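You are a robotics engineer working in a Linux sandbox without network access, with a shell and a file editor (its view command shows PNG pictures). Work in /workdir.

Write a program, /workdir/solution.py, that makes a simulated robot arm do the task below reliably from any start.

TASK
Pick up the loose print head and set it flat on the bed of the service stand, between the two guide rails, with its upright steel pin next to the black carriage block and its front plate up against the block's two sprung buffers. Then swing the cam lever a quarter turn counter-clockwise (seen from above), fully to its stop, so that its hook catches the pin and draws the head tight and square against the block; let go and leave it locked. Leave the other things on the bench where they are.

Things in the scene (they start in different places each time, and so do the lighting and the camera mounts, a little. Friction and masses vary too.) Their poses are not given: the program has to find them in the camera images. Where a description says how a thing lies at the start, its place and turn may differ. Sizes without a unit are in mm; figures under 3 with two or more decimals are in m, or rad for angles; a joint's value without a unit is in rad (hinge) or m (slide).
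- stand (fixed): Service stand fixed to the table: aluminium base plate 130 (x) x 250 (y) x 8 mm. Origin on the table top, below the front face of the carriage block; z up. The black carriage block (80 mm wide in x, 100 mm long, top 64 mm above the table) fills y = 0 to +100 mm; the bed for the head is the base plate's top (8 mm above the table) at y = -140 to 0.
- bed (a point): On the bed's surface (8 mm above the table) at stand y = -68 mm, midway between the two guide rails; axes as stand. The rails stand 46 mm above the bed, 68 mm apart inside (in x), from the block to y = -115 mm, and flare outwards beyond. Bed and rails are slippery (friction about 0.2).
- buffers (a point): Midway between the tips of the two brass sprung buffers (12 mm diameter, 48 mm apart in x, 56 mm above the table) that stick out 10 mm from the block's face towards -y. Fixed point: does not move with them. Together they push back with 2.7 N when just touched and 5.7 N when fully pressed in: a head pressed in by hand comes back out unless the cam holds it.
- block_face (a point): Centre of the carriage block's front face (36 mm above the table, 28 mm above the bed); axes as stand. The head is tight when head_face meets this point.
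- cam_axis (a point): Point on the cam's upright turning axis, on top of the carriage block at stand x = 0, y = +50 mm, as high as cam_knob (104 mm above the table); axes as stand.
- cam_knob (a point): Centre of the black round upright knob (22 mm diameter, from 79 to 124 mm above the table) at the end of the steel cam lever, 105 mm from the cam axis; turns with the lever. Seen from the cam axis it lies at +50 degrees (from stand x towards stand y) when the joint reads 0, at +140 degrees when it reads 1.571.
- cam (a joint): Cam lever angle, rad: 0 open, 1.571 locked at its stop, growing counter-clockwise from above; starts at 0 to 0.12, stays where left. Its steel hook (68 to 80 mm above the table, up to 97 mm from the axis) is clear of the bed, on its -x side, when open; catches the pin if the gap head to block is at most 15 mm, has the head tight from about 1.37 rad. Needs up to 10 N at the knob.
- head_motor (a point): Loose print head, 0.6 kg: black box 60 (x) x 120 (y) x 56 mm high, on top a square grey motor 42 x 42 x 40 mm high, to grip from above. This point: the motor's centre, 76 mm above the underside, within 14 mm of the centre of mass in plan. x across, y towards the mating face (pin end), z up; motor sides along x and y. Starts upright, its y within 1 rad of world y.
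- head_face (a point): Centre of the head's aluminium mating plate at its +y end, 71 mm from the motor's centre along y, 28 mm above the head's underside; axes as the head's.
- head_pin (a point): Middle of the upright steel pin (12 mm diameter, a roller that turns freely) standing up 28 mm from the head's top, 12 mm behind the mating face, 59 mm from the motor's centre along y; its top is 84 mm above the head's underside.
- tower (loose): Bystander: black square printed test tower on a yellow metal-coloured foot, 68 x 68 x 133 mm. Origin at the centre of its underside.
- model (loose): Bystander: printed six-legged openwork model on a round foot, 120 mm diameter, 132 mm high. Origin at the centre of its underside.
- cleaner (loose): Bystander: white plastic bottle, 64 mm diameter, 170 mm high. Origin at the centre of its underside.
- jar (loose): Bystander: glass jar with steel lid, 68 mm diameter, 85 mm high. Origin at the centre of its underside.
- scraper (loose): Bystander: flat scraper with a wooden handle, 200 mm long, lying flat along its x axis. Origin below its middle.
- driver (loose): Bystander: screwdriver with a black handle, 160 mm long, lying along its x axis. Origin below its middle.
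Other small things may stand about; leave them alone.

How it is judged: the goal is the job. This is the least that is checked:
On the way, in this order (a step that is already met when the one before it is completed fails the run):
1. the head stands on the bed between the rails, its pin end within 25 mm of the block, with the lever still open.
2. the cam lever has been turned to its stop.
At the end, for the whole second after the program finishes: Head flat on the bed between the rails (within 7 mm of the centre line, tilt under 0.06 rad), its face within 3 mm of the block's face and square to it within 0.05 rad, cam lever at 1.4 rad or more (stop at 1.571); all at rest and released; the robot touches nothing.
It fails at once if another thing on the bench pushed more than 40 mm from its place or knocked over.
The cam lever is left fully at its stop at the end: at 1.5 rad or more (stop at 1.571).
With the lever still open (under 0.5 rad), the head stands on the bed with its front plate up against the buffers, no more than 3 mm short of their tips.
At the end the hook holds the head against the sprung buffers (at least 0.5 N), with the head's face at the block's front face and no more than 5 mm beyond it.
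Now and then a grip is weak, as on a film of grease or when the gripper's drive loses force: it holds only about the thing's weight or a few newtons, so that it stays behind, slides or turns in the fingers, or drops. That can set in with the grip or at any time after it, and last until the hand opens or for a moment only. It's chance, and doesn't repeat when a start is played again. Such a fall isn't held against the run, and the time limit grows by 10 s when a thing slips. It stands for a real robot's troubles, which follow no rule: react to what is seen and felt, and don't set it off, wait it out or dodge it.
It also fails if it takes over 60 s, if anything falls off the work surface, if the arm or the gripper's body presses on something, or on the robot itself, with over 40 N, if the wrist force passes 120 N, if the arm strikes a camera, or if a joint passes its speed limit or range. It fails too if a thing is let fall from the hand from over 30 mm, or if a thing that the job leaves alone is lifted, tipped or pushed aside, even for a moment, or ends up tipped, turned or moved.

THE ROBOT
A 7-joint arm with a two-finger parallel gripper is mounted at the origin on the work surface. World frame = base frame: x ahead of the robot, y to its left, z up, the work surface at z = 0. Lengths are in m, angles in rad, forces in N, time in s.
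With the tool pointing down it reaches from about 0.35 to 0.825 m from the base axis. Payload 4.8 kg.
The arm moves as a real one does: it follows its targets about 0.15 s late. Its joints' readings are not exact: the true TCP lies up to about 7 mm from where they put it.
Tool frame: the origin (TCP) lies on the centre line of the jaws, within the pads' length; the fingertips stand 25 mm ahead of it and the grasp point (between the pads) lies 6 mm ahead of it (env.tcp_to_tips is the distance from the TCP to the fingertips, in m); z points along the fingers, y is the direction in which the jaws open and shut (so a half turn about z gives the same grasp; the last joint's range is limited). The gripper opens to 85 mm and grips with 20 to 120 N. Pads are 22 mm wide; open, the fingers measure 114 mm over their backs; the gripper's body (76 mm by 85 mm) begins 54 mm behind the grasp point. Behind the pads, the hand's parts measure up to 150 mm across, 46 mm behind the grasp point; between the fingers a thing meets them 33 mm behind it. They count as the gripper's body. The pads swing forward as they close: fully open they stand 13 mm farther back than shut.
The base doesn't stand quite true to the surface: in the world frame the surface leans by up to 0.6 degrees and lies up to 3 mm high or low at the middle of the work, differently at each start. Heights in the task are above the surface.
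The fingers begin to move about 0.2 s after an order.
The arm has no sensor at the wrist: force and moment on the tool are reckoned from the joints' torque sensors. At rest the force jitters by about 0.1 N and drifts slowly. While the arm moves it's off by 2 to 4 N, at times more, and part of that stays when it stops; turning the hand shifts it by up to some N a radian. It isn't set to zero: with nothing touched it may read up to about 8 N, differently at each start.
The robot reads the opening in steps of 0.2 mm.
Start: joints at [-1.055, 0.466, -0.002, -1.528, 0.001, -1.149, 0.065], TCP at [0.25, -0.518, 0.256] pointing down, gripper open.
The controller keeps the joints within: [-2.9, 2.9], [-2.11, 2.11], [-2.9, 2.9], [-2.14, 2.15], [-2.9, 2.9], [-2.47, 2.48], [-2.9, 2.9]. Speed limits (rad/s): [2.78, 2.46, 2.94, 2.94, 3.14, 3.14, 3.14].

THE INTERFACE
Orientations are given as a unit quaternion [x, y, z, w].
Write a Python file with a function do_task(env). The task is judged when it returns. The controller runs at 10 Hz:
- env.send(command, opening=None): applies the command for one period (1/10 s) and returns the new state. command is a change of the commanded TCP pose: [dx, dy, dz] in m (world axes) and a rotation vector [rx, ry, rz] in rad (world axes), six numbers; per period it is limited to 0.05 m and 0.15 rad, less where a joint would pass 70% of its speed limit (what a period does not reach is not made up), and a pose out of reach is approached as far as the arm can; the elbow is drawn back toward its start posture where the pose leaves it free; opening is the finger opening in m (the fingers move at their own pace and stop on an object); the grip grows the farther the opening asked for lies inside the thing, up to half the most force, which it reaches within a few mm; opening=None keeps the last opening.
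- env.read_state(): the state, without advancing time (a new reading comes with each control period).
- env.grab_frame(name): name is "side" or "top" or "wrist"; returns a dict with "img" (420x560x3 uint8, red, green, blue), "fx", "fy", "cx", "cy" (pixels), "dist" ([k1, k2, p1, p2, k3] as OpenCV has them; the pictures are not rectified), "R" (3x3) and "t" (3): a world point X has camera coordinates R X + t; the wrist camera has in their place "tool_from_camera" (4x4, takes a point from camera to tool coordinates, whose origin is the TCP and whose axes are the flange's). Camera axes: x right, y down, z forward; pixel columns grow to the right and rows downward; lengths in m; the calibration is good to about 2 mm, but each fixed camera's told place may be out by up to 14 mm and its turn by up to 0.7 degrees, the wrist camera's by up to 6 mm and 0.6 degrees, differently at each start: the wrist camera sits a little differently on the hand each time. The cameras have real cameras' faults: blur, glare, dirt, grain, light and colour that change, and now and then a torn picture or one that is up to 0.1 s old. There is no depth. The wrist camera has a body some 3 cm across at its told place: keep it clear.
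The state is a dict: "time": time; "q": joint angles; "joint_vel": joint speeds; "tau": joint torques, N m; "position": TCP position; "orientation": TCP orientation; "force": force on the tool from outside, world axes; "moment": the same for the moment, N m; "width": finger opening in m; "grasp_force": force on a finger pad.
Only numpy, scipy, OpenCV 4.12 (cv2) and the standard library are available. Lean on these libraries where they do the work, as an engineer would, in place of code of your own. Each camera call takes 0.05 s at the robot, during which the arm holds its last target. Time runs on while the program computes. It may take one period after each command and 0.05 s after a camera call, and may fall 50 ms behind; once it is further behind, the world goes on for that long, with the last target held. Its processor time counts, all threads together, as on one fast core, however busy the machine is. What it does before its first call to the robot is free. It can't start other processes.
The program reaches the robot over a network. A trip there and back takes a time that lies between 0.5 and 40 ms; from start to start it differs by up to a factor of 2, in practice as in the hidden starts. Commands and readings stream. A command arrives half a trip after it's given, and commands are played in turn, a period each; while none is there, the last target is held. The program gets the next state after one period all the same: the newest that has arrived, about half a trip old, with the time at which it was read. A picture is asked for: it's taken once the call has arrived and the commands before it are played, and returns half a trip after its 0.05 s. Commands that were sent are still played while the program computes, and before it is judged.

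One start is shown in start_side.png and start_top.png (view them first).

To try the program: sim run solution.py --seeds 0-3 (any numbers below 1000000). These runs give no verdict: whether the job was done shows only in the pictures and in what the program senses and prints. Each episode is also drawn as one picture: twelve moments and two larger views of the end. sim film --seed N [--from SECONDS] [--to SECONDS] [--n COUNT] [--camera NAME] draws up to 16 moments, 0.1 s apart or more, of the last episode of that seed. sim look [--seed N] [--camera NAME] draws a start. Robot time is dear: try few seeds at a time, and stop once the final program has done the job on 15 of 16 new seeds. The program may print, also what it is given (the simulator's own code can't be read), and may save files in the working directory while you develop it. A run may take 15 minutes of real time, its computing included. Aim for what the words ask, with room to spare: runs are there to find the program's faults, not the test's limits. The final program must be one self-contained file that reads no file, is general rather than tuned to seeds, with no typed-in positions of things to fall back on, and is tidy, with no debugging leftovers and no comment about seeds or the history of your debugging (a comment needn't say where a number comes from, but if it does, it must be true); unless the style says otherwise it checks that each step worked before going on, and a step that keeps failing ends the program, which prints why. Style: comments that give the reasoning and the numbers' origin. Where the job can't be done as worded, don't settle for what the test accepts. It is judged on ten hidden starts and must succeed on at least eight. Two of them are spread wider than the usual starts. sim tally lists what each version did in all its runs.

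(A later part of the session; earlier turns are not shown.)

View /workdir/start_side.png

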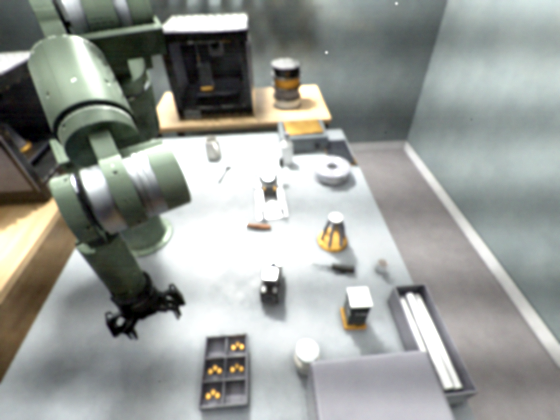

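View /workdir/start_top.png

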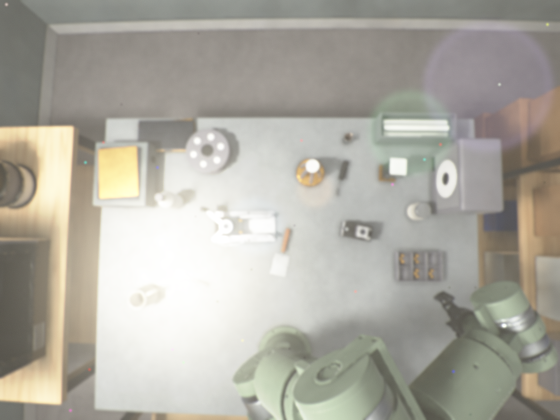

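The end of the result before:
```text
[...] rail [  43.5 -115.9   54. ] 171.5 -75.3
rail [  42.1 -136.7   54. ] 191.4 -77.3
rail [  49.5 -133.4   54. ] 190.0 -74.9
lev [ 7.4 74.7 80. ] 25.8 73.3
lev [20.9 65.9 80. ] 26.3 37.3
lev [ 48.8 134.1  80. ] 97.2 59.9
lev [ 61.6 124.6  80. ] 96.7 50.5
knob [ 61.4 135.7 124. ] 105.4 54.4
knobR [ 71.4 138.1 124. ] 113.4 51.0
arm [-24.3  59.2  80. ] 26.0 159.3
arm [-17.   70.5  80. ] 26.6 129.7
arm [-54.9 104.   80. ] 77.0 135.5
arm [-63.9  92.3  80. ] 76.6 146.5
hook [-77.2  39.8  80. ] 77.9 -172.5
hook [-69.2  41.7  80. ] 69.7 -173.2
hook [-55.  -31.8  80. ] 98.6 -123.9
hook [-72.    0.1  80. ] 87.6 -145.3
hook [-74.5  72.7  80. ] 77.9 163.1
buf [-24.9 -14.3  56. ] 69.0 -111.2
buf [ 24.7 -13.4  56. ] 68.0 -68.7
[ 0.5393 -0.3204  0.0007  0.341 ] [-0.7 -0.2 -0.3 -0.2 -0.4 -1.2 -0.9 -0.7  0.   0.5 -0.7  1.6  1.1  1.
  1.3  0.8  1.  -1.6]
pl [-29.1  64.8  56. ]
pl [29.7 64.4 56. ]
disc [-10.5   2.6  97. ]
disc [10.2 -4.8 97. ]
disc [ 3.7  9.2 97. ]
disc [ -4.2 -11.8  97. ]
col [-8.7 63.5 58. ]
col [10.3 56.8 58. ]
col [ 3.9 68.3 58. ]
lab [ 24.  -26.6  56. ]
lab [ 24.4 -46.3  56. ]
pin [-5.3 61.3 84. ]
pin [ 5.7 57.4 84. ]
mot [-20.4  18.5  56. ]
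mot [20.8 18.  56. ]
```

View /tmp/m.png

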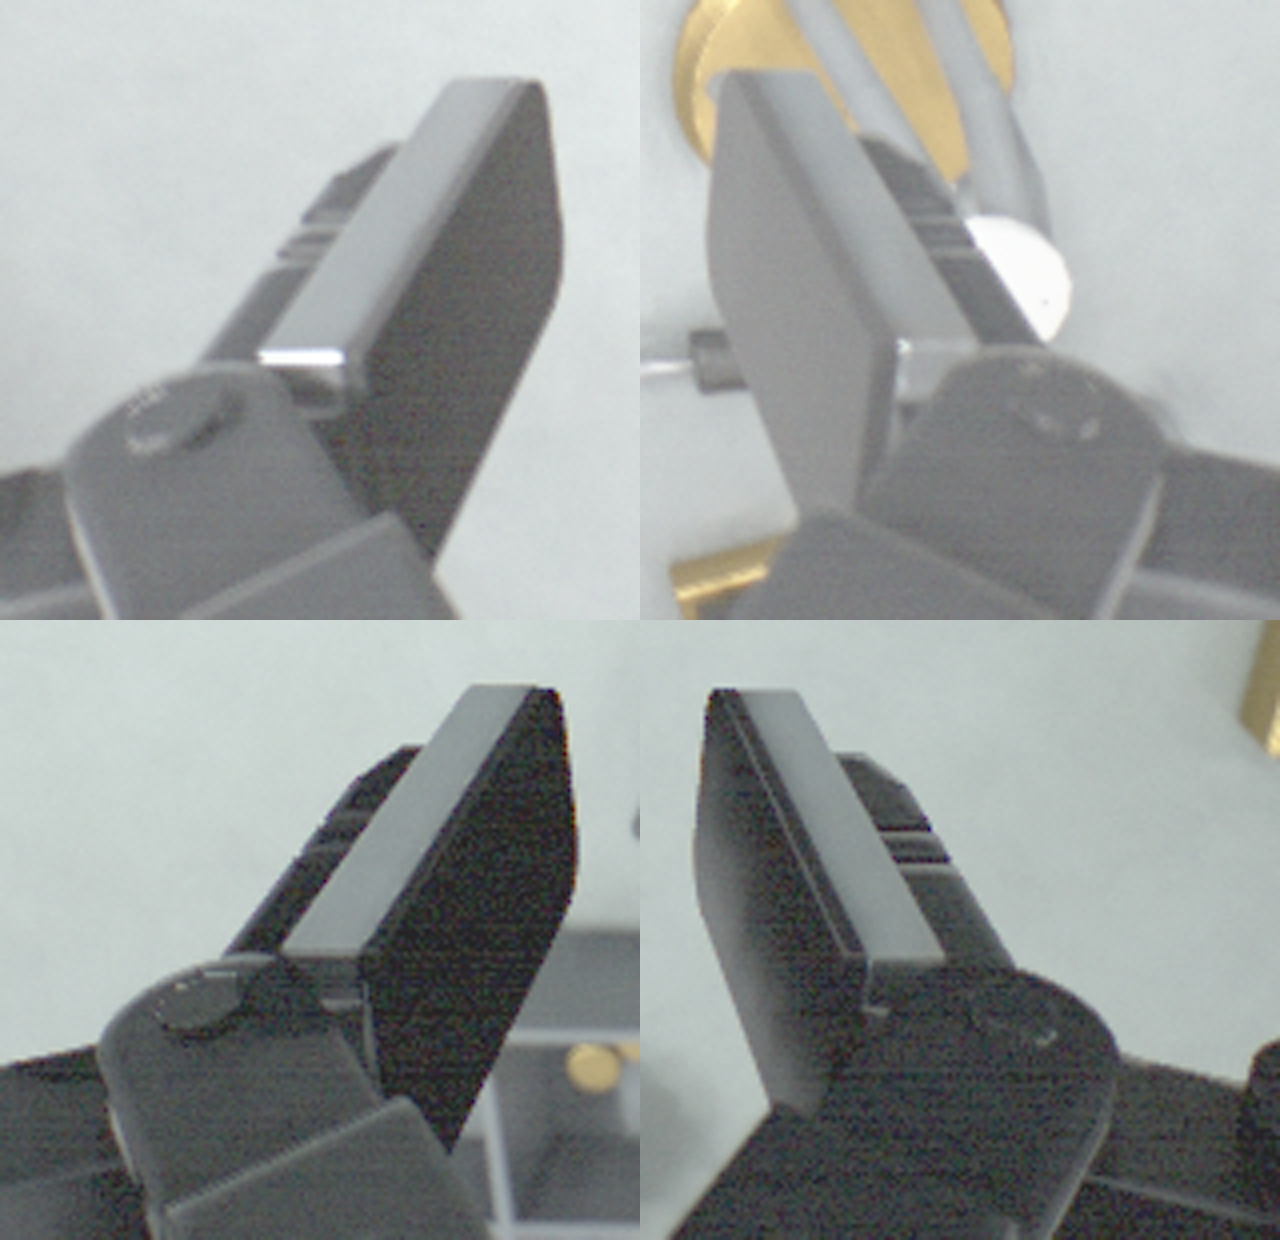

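```bash
cd /workdir; cat > dev/vision.py <<'E'
import cv2
import numpy as np
from scipy.optimize import least_squares
from scipy.spatial.transform import Rotation

cv2.setNumThreads(1)  # all threads' time counts, so more of them gain nothing

MM = 1e-3


class Failure(Exception):
    """A step did not work, even after its retries."""


# ------------------------------------------------------------------ geometry

def pose(xyz=(0, 0, 0), rotvec=(0, 0, 0)):
    T = np.eye(4)
    T[:3, :3] = cv2.Rodrigues(np.array(rotvec, float))[0]
    T[:3, 3] = xyz
    return T


def flat_pose(xyz, yaw):
    return pose(xyz, (0, 0, yaw))


def apply(T, points):
    return np.asarray(points) @ T[:3, :3].T + T[:3, 3]


def yaw_of(T):
    return np.arctan2(T[1, 0], T[0, 0])


def tilt_of(T):
    return np.arccos(np.clip(T[2, 2], -1, 1))


def rotvec_of(T):
    return Rotation.from_matrix(T[:3, :3]).as_rotvec()


def wrap(angle):
    return (angle + np.pi) % (2 * np.pi) - np.pi


inv = np.linalg.inv


# -------------------------------------------------------------------- models

DARK, BRIGHT, EITHER = -1, 1, 0


class Shape:
    """A rigid thing as the camera sees it: sample points on its edges, and boxes that hide edges.

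    Sizes are given in mm. An edge's shade says how the side on its left (seen from above;
    the inside, for a counter-clockwise outline) compares with the other side.
    """

    def __init__(self, spacing):
        self.spacing = spacing
        self.points, self.tangents = np.zeros((0, 3)), np.zeros((0, 3))
        self.shades = np.zeros(0)
        self.boxes = []
        self.tags = []

    def _add(self, points, tangents, shade):
        self.tags += [(self.tags[-1] + 1) if self.tags else 0] * len(points)
        self.points = np.vstack([self.points, points * MM])
        self.tangents = np.vstack([self.tangents, np.broadcast_to(tangents, points.shape)])
        self.shades = np.r_[self.shades, np.full(len(points), shade)]

    def line(self, a, b, shade=EITHER):
        a, b = np.array(a, float), np.array(b, float)
        length = np.linalg.norm(b - a)
        n = max(1, round(length / self.spacing))
        self._add(a + np.outer((np.arange(n) + 0.5) / n, b - a), (b - a) / length, shade)

    def rectangle(self, x0, x1, y0, y1, z, shade=EITHER):
        corners = [(x0, y0, z), (x1, y0, z), (x1, y1, z), (x0, y1, z)]
        for a, b in zip(corners, corners[1:] + corners[:1]):
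            self.line(a, b, shade)

    def circle(self, x, y, z, r, shade=EITHER):
        a = np.linspace(0, 2 * np.pi, max(8, round(2 * np.pi * r / self.spacing)), endpoint=False)
        c, s, o = np.cos(a), np.sin(a), np.zeros_like(a)
        self._add(np.c_[x + r * c, y + r * s, z + o], np.c_[-s, c, o], shade)

    def box(self, x0, x1, y0, y1, z0, z1, yaw=0.0):
        # Shrunk a little, so that a box does not hide the edges that lie on it.
        low, high = np.array([x0, y0, z0]) + 0.3, np.array([x1, y1, z1]) - 0.3
        self.boxes.append((flat_pose((0, 0, 0), -yaw), low * MM, high * MM))

    def hides(self, eye, points):
        """Which of the points the boxes hide from the eye (all in this shape's frame)."""
        hidden = np.zeros(len(points), bool)
        for turn, low, high in self.boxes:
            origin = apply(turn, eye)
            ray = apply(turn, points) - origin + 1e-12
            a, b = (low - origin) / ray, (high - origin) / ray
            enter, leave = np.minimum(a, b).max(1), np.maximum(a, b).min(1)
            hidden |= (enter < leave) & (enter < 1) & (leave > 0)
        return hidden


# Sizes that the task does not give were measured in wrist pictures.

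def head_shape():
    """Origin on the underside, below the motor's centre."""
    s = Shape(5)
    s.line((30, -49, 56), (30, 65, 56))
    s.line((-30, 65, 56), (-30, -49, 56))
    s.line((-30, -49, 56), (30, -49, 56))
    s.line((30, 65, 56), (11, 65, 56), DARK)      # black top against the aluminium plate,
    s.line((-11, 65, 56), (-30, 65, 56), DARK)    # on both sides of the pin's collar
    s.line((30, 71, 56), (-30, 71, 56))
    s.rectangle(-30, 30, -49, 71, 0)
    s.rectangle(-21, 21, -21, 21, 96)
    s.circle(0, 0, 97, 11, DARK)                  # boss on the motor
    s.circle(0, 59, 84, 6, BRIGHT)                # top of the pin
    s.box(-30, 30, -49, 71, 0, 56)
    s.box(-21, 21, -21, 21, 56, 96)
    s.box(-6, 6, 53, 65, 56, 84)
    return s


def stand_shape():
    s = Shape(7)
    s.rectangle(-65, 65, -140, 110, 8)
    s.rectangle(-40, 40, 0, 100, 64, DARK)
    s.circle(0, 50, 82, 26, BRIGHT)               # the cam's hub
    s.circle(0, 50, 86, 12, DARK)                 # and its cap
    for side in (-1, 1):
        for x in (34, 42):                        # top of a rail
            s.line((side * x, -115, 54), (side * x, -6, 54))
        for y in (-30, 90):                       # bolts
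            s.circle(side * 56, y, 10, 4, DARK)
        s.box(side * 38 - 4, side * 38 + 4, -115, -5, 8, 54)
        s.box(side * 42 - 8, side * 42 + 8, -138, -115, 8, 54)
        s.box(side * 24 - 6, side * 24 + 6, -10, 0, 50, 62)
    s.box(-40, 40, 0, 100, 8, 64)
    return s


def lever_shape():
    """Origin on the table under the cam axis, x towards the knob."""
    s = Shape(5)
    s.line((28, -8, 80), (90, -8, 80), BRIGHT)
    s.line((90, 8, 80), (28, 8, 80), BRIGHT)
    s.circle(105, 0, 124, 11)
    arm = np.radians(86.5)                        # the arm that carries the hook
    turn = flat_pose((0, 0, 0), arm)
    s.line(*apply(turn, [(28, -7, 80), (68, -7, 80)]), BRIGHT)
    s.line(*apply(turn, [(68, 7, 80), (28, 7, 80)]), BRIGHT)
    s.box(0, 118, -9, 9, 68, 80)
    s.box(94, 116, -11, 11, 80, 124)
    s.box(0, 78, -8, 8, 68, 80, arm)
    for angle, radius in ((100, 74), (120, 74), (140, 76), (158, 84), (174, 91)):   # the hook
        s.box(radius - 7, radius + 7, -16, 16, 68, 80, np.radians(angle))
    return s


def tip_reach(width):
    """How far the fingertips stand ahead of the TCP: 25 mm shut, 13 mm less open, on an arc."""
    return 0.025 - 0.013 * (width / 0.085) ** 2


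def finger_shape(width):
    """In the tool frame: the pads' outline on the camera's side, and the fingers as boxes."""
    s = Shape(2)
    inner, tip = width / 2 / MM, tip_reach(width) / MM
    for side in (-1, 1):
        y = side * inner
        for a, b in [((-11, y, tip - 20), (-11, y, tip - 3)),
                     ((-8, y, tip), (8, y, tip)),
                     ((10, y + side * 2, tip), (10, y + side * 6, tip)),
                     ((11, y + side * 7.5, tip - 2), (11, y + side * 7.5, tip - 10))]:
            s.line(*((a, b) if side > 0 else (b, a)), DARK)
    return s


def finger_mask(width):
    s = Shape(2)
    inner, tip = width / 2 / MM, tip_reach(width) / MM
    for side in (-1, 1):
        s.box(-13, 13, *sorted((side * (inner - 1), side * (inner + 16))), tip - 45, tip + 2)
        s.box(-20, 20, *sorted((side * (inner - 8), side * 75)), tip - 70, tip - 36)
    return s


HEAD, STAND, LEVER = head_shape(), stand_shape(), lever_shape()


def lever_pose(stand, cam):
    return stand @ flat_pose((0, 0.05, 0), np.radians(50) + cam)


# -------------------------------------------------------------------- vision

class View:
    """One wrist picture with the place it was taken from. Its lens has no distortion."""

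    def __init__(self, frame, tool, tool_from_camera, width):
        self.colour = frame["img"]
        # The square root evens out the contrast of edges in shadow and in full light.
        grey = np.sqrt(cv2.cvtColor(self.colour, cv2.COLOR_RGB2GRAY).astype(np.float32) / 255)
        self.grey = cv2.GaussianBlur(grey, (0, 0), 0.7)
        self.K = np.array([[frame["fx"], 0, frame["cx"]], [0, frame["fy"], frame["cy"]], [0, 0, 1]])
        self.tool = tool
        self.eye = (tool @ tool_from_camera)[:3, 3]
        self.P = self.K @ inv(tool @ tool_from_camera)[:3]
        self.fingers = [(finger_mask(width), tool)]

    def project(self, points):
        h = points @ self.P[:, :3].T + self.P[:, 3]
        return h[:, :2] / h[:, 2:]

    def sees(self, points, others=()):
        uv = self.project(points)
        rows, columns = self.grey.shape
        seen = ((uv > 4) & (uv < (columns - 5, rows - 5))).all(1)
        for shape, T in [*others, *self.fingers]:
            seen &= ~shape.hides(apply(inv(T), self.eye), apply(inv(T), points))
        return seen

    def plan(self, image, corner, size, cell, z):
        """The image as a map of the plane at height z: columns along x, rows along y."""
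        plane = np.array([[cell, 0, corner[0]], [0, cell, corner[1]], [0, 0, z], [0, 0, 1]])
        return cv2.warpPerspective(image, self.P @ plane, size, borderMode=cv2.BORDER_REPLICATE,
                                   flags=cv2.INTER_LINEAR | cv2.WARP_INVERSE_MAP)

    def find_edges(self, points, tangents, shades, reach):
        """For each model point, the best edge across it within reach pixels.

        Returns the edges' pixels, the model's normals there, and which were found at all.
        """
        uv = self.project(points)
        along = self.project(points + tangents * MM) - uv
        along /= np.linalg.norm(along, axis=1, keepdims=True)
        left = np.c_[along[:, 1], -along[:, 0]]
        steps = np.arange(-reach - 1, reach + 1.01, 0.5)
        profile = 0
        for shift in (-1.5, 0, 1.5):
            grid = (uv + shift * along)[:, None] + steps[:, None] * left[:, None]
            profile += cv2.remap(self.grey, grid.astype(np.float32), None, cv2.INTER_LINEAR,
                                 borderMode=cv2.BORDER_REPLICATE) / 3
        slope, steps = profile[:, 2:] - profile[:, :-2], steps[1:-1]
        slope = np.where(shades[:, None] == EITHER, np.abs(slope), slope * shades[:, None])
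        before, middle, after = slope[:, :-2], slope[:, 1:-1], slope[:, 2:]
        peak = (middle >= before) & (middle > after) & (middle > EDGE_MIN)
        merit = peak * np.sqrt(np.abs(middle)) * np.exp(-0.5 * (steps[1:-1] / reach) ** 2)
        k = np.arange(len(uv)), merit.argmax(1)
        found = peak[k]
        bend = np.where(found, before[k] - 2 * middle[k] + after[k], -1)
        offset = steps[1:-1][k[1]] + 0.25 * (before[k] - after[k]) / bend
        return uv + offset[:, None] * left, left, found


EDGE_MIN = 0.008   # least slope of an edge, per pixel; grain stays below it
ON_EDGE = 1.2      # pixels within which a model point counts as lying on an edge


def fit(view, shape, guess, slack, others=(), reaches=(8, 4, 2.5), own=True):
    """Refine a pose by laying the shape's edges on the picture's.

    slack: how far the pose is likely off, along and about the shape's own x, y, z.
    Returns the pose and the share of the visible edge points that lie on edges.
    """
    slack = np.array(slack, float)

    def moved(x):
        return guess @ pose(x[:3] * slack[:3], x[3:] * slack[3:])

    x = np.zeros(6)
    for reach in reaches:
        T = moved(x)
        seen = view.sees(apply(T, shape.points), [(shape, T), *others])
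        if seen.sum() < 12:
            return guess, 0.0
        points = shape.points[seen]
        pixels, normals, found = view.find_edges(
            apply(T, points), shape.tangents[seen] @ T[:3, :3].T, shape.shades[seen], reach)
        points, pixels, normals = points[found], pixels[found], normals[found]

        def misses(x):
            return ((view.project(apply(moved(x), points)) - pixels) * normals).sum(1)

        def residuals(x, scale=reach / 4):
            # Cauchy's loss for the edges, of which some are the wrong ones; a plain one for the guess.
            m = misses(x)
            return np.r_[np.sign(m) * scale * np.sqrt(np.log1p((m / scale) ** 2)), x]

        x = least_squares(residuals, x, method="lm", xtol=1e-3, ftol=1e-3, x_scale=1.0).x
    fit.last = (np.where(seen)[0][found], misses(x), pixels)
    return moved(x), (np.abs(misses(x)) < ON_EDGE).sum() / seen.sum()


def search(view, shape, centre, span, yaws, floor=0.0, count=4):
    """The likeliest upright poses of a shape within span of a centre, for refining by fit().

    Level edges keep their form in a map of their own height, so each model point votes
    with a shifted copy of that map's edges in its direction.
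    """
    cell, margin, bins = 0.003, 60, 16
    n = 2 * int(span / cell) + 1
    corner = np.array(centre[:2]) - (n // 2 + margin) * cell
    size = (n + 2 * margin,) * 2
    chosen = np.flatnonzero(shape.points[:, 2] > 0.005)[::2]
    levels = np.round(shape.points[chosen, 2] / 0.008) * 0.008
    smooth = cv2.GaussianBlur(view.grey, (0, 0), 0.8)
    votes = {}
    for z in set(levels):
        plan = view.plan(smooth, corner, size, cell, floor + z)
        gx, gy = cv2.Scharr(plan, -1, 1, 0, scale=1 / 32), cv2.Scharr(plan, -1, 0, 1, scale=1 / 32)
        strength = cv2.magnitude(gx, gy) + 1e-6
        weight = strength / (strength + 0.025)
        signed = []
        for a in np.arange(bins) * 2 * np.pi / bins:
            c = np.maximum(gx * np.float32(np.cos(a)) + gy * np.float32(np.sin(a)), 0) / strength
            c *= c
            c *= c
            signed.append(cv2.GaussianBlur(weight * c * c, (3, 3), 0))
        votes[z] = signed, [np.maximum(signed[b], signed[b - bins // 2]) for b in range(bins // 2)] * 2
    best, best_yaw = np.zeros((n, n), np.float32), np.zeros((n, n))
    for yaw in yaws:
        turn = flat_pose((0, 0, 0), yaw)
        cells = np.round(apply(turn, shape.points[chosen])[:, :2] / cell).astype(int) + margin
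        t, shades = apply(turn, shape.tangents[chosen]), shape.shades[chosen]
        brighter = np.arctan2(t[:, 1], t[:, 0]) + np.where(shades == DARK, -1, 1) * np.pi / 2
        directions = np.round(brighter / (2 * np.pi) * bins).astype(int) % bins
        score = np.zeros((n, n), np.float32)
        for (i, j), z, shade, b in zip(cells, levels, shades, directions):
            score += votes[z][int(shade == EITHER)][b][j:j + n, i:i + n]
        best_yaw[score > best] = yaw
        best = np.maximum(best, score)
    poses = []
    for _ in range(count):
        _, v, _, (i, j) = cv2.minMaxLoc(best)
        poses.append(flat_pose((*(corner + (np.array([i, j]) + margin) * cell), floor), best_yaw[j, i]))
        search.last = getattr(search, 'last', [])[-count + 1:] + [round(v / len(chosen), 2)]
        cv2.circle(best, (i, j), 4, 0, -1)
    return poses
E
cat > dev/tv.py <<'E'
import sys,pickle,time; sys.path.insert(0,'dev')
from vision import *
np.set_printoptions(precision=4,suppress=True,linewidth=200)
def tool(s):
    T=np.eye(4);T[:3,:3]=Rotation.from_quat(s['orientation']).as_matrix();T[:3,3]=s['position'];return T
def draw(v,items,z=2,others=True):
    im=cv2.resize(v.colour[...,::-1],None,fx=z,fy=z,interpolation=cv2.INTER_CUBIC)
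    for sh,T in items:
        P=apply(T,sh.points);P=P[v.sees(P,items)]
        for u in v.project(P): cv2.circle(im,tuple((((u+.5)*z-.5)*16).astype(int)),20,(0,0,255),-1,cv2.LINE_AA,4)
    return im
def show(T): return np.r_[T[:3,3]*1e3,rotvec_of(T)].round(3)
if __name__=='__main__':
  ims=[]
  for n,hs,ss in (('s0',(0,1),(3,2)),('s8',(0,3),(1,2)),('s11',(0,3),(1,2))):
    d=pickle.load(open(f'data/{n}.pkl','rb'))
    Ds=[]
    for f,s in d['w']:
        v=View(f,np.eye(4),f['tool_from_camera'],s['width']);v.fingers=[]
        F=finger_shape(s['width'])
        D,q=fit(v,F,pose((-.003,0,-.003)),[.004]*3+[0]*3,reaches=(20,10,5,2.5));print(n,'fing',show(D),round(q,2));Ds.append(D)
    cv2.imwrite(f'/tmp/f{n}.png',draw(v,[(F,D)],3)[750:])
    E=inv(np.median(Ds,0))@f['tool_from_camera']
    V=[View(f,tool(s),E,s['width']) for f,s in d['w']]
    for sh,idx in ((HEAD,hs),(STAND,ss)):
        v=V[idx[0]];t=time.time()
        c=search(v,sh,v.tool[:3,3]-[0,.03,0],.3,np.pi*0+np.arange(-1.5,1.5,.08) if sh is HEAD else np.arange(-.9,.9,.05));t1=time.time()
        r=[fit(v,sh,T,[.005,.005,.005,.008,.008,.05],reaches=(5,3,2)) for T in c]
        print(n,search.last,[round(q,2) for T,q in r],round(t1-t,2),round(time.time()-t1,2))
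        T,q=max(r,key=lambda a:a[1]);print('  ',show(T))
        v2=V[idx[1]];T2,q=fit(v2,sh,T,[.005,.005,.005,.008,.008,.05]);print('  ',show(T2),q)
        it=[(sh,T2)]
        if sh is STAND:
            L,q=fit(v2,LEVER,lever_pose(T2,.06),[0,0,0,0,0,.1],reaches=(10,4,2));print('lever',yaw_of(inv(lever_pose(T2,0))@L),q);it.append((LEVER,L))
        ims.append(draw(v2,it,2)[:,100:900])
  cv2.imwrite('/tmp/m.png',np.vstack([np.hstack(ims[0::2]),np.hstack(ims[1::2])]))
  cv2.imwrite('/tmp/m2.png',np.vstack([cv2.imread(f'/tmp/f{n}.png') for n in('s0','s8','s11')]))
E
python3 dev/tv.py
```

View /tmp/m.png

View /tmp/m2.png

```text
s0 fing [ 0.311  1.772 -3.972  0.     0.     0.   ] 0.07
s0 fing [-14.636   1.122  -2.996   0.      0.      0.   ] 0.16
s0 fing [-5.046 -4.054 -3.056  0.     0.     0.   ] 0.14
s0 fing [-10.71   -1.127  -3.008   0.      0.      0.   ] 0.16
s0 [0.46, 0.29, 0.28, 0.28] [np.float64(0.91), np.float64(0.5), np.float64(0.38), np.float64(0.35)] 0.2 0.07
   [ 537.955 -310.694    0.412    0.003   -0.001    0.343]
   [ 539.952 -310.327   -0.016    0.01    -0.005    0.337] 0.8012820512820513
s0 [0.37, 0.26, 0.25, 0.23] [np.float64(0.81), np.float64(0.38), np.float64(0.45), np.float64(0.51)] 0.25 0.07
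   [500.391  86.012  -1.229  -0.004   0.002  -0.237]
   [501.231  86.898  -0.529  -0.004   0.003  -0.235] 0.775
lever 0.09659372724472773 0.6530612244897959
s8 fing [-3.715 -0.782  2.382  0.     0.     0.   ] 0.23
s8 fing [ 1.075  3.648 -1.911  0.     0.     0.   ] 0.07
s8 fing [-9.56  -5.272 -6.766  0.     0.     0.   ] 0.16
s8 fing [ 1.794  3.718 -4.85   0.     0.     0.   ] 0.16
s8 [0.4, 0.3, 0.29, 0.28] [np.float64(0.92), np.float64(0.29), np.float64(0.26), np.float64(0.62)] 0.08 0.06
   [ 396.775 -339.417   -6.253   -0.003   -0.003   -0.927]
   [ 396.562 -339.509   -5.643    0.005   -0.005   -0.923] 0.75
s8 [0.42, 0.29, 0.29, 0.28] [np.float64(0.81), np.float64(0.48), np.float64(0.5), np.float64(0.49)] 0.17 0.05
   [603.459  86.697  -2.428  -0.004  -0.004   0.145]
   [601.678  87.668  -3.458  -0.006  -0.002   0.147] 0.7929824561403509
lever 0.10299057032329012 0.6511627906976745
s11 fing [ -3.391   0.487 -18.343   0.      0.      0.   ] 0.32
s11 fing [ 1.142  0.09  -4.875  0.     0.     0.   ] 0.25
s11 fing [-7.775 -3.625 -2.796  0.     0.     0.   ] 0.18
s11 fing [-11.751  -1.316  -4.951   0.      0.      0.   ] 0.36
s11 [0.46, 0.35, 0.33, 0.31] [np.float64(0.86), np.float64(0.49), np.float64(0.42), 0.0] 0.2 0.04
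   [ 465.453 -353.603   -9.803   -0.006   -0.016   -0.454]
   [ 463.468 -354.586   -9.64    -0.003   -0.017   -0.458] 0.9367088607594937
s11 [0.32, 0.24, 0.24, 0.23] [np.float64(0.81), np.float64(0.55), np.float64(0.61), np.float64(0.52)] 0.23 0.05
   [553.309  -3.341  -8.728  -0.002  -0.014  -0.19 ]
   [550.694  -3.391 -10.877  -0.006  -0.014  -0.19 ] 0.6797153024911032
lever 0.10038372143077094 0.7169811320754716
```

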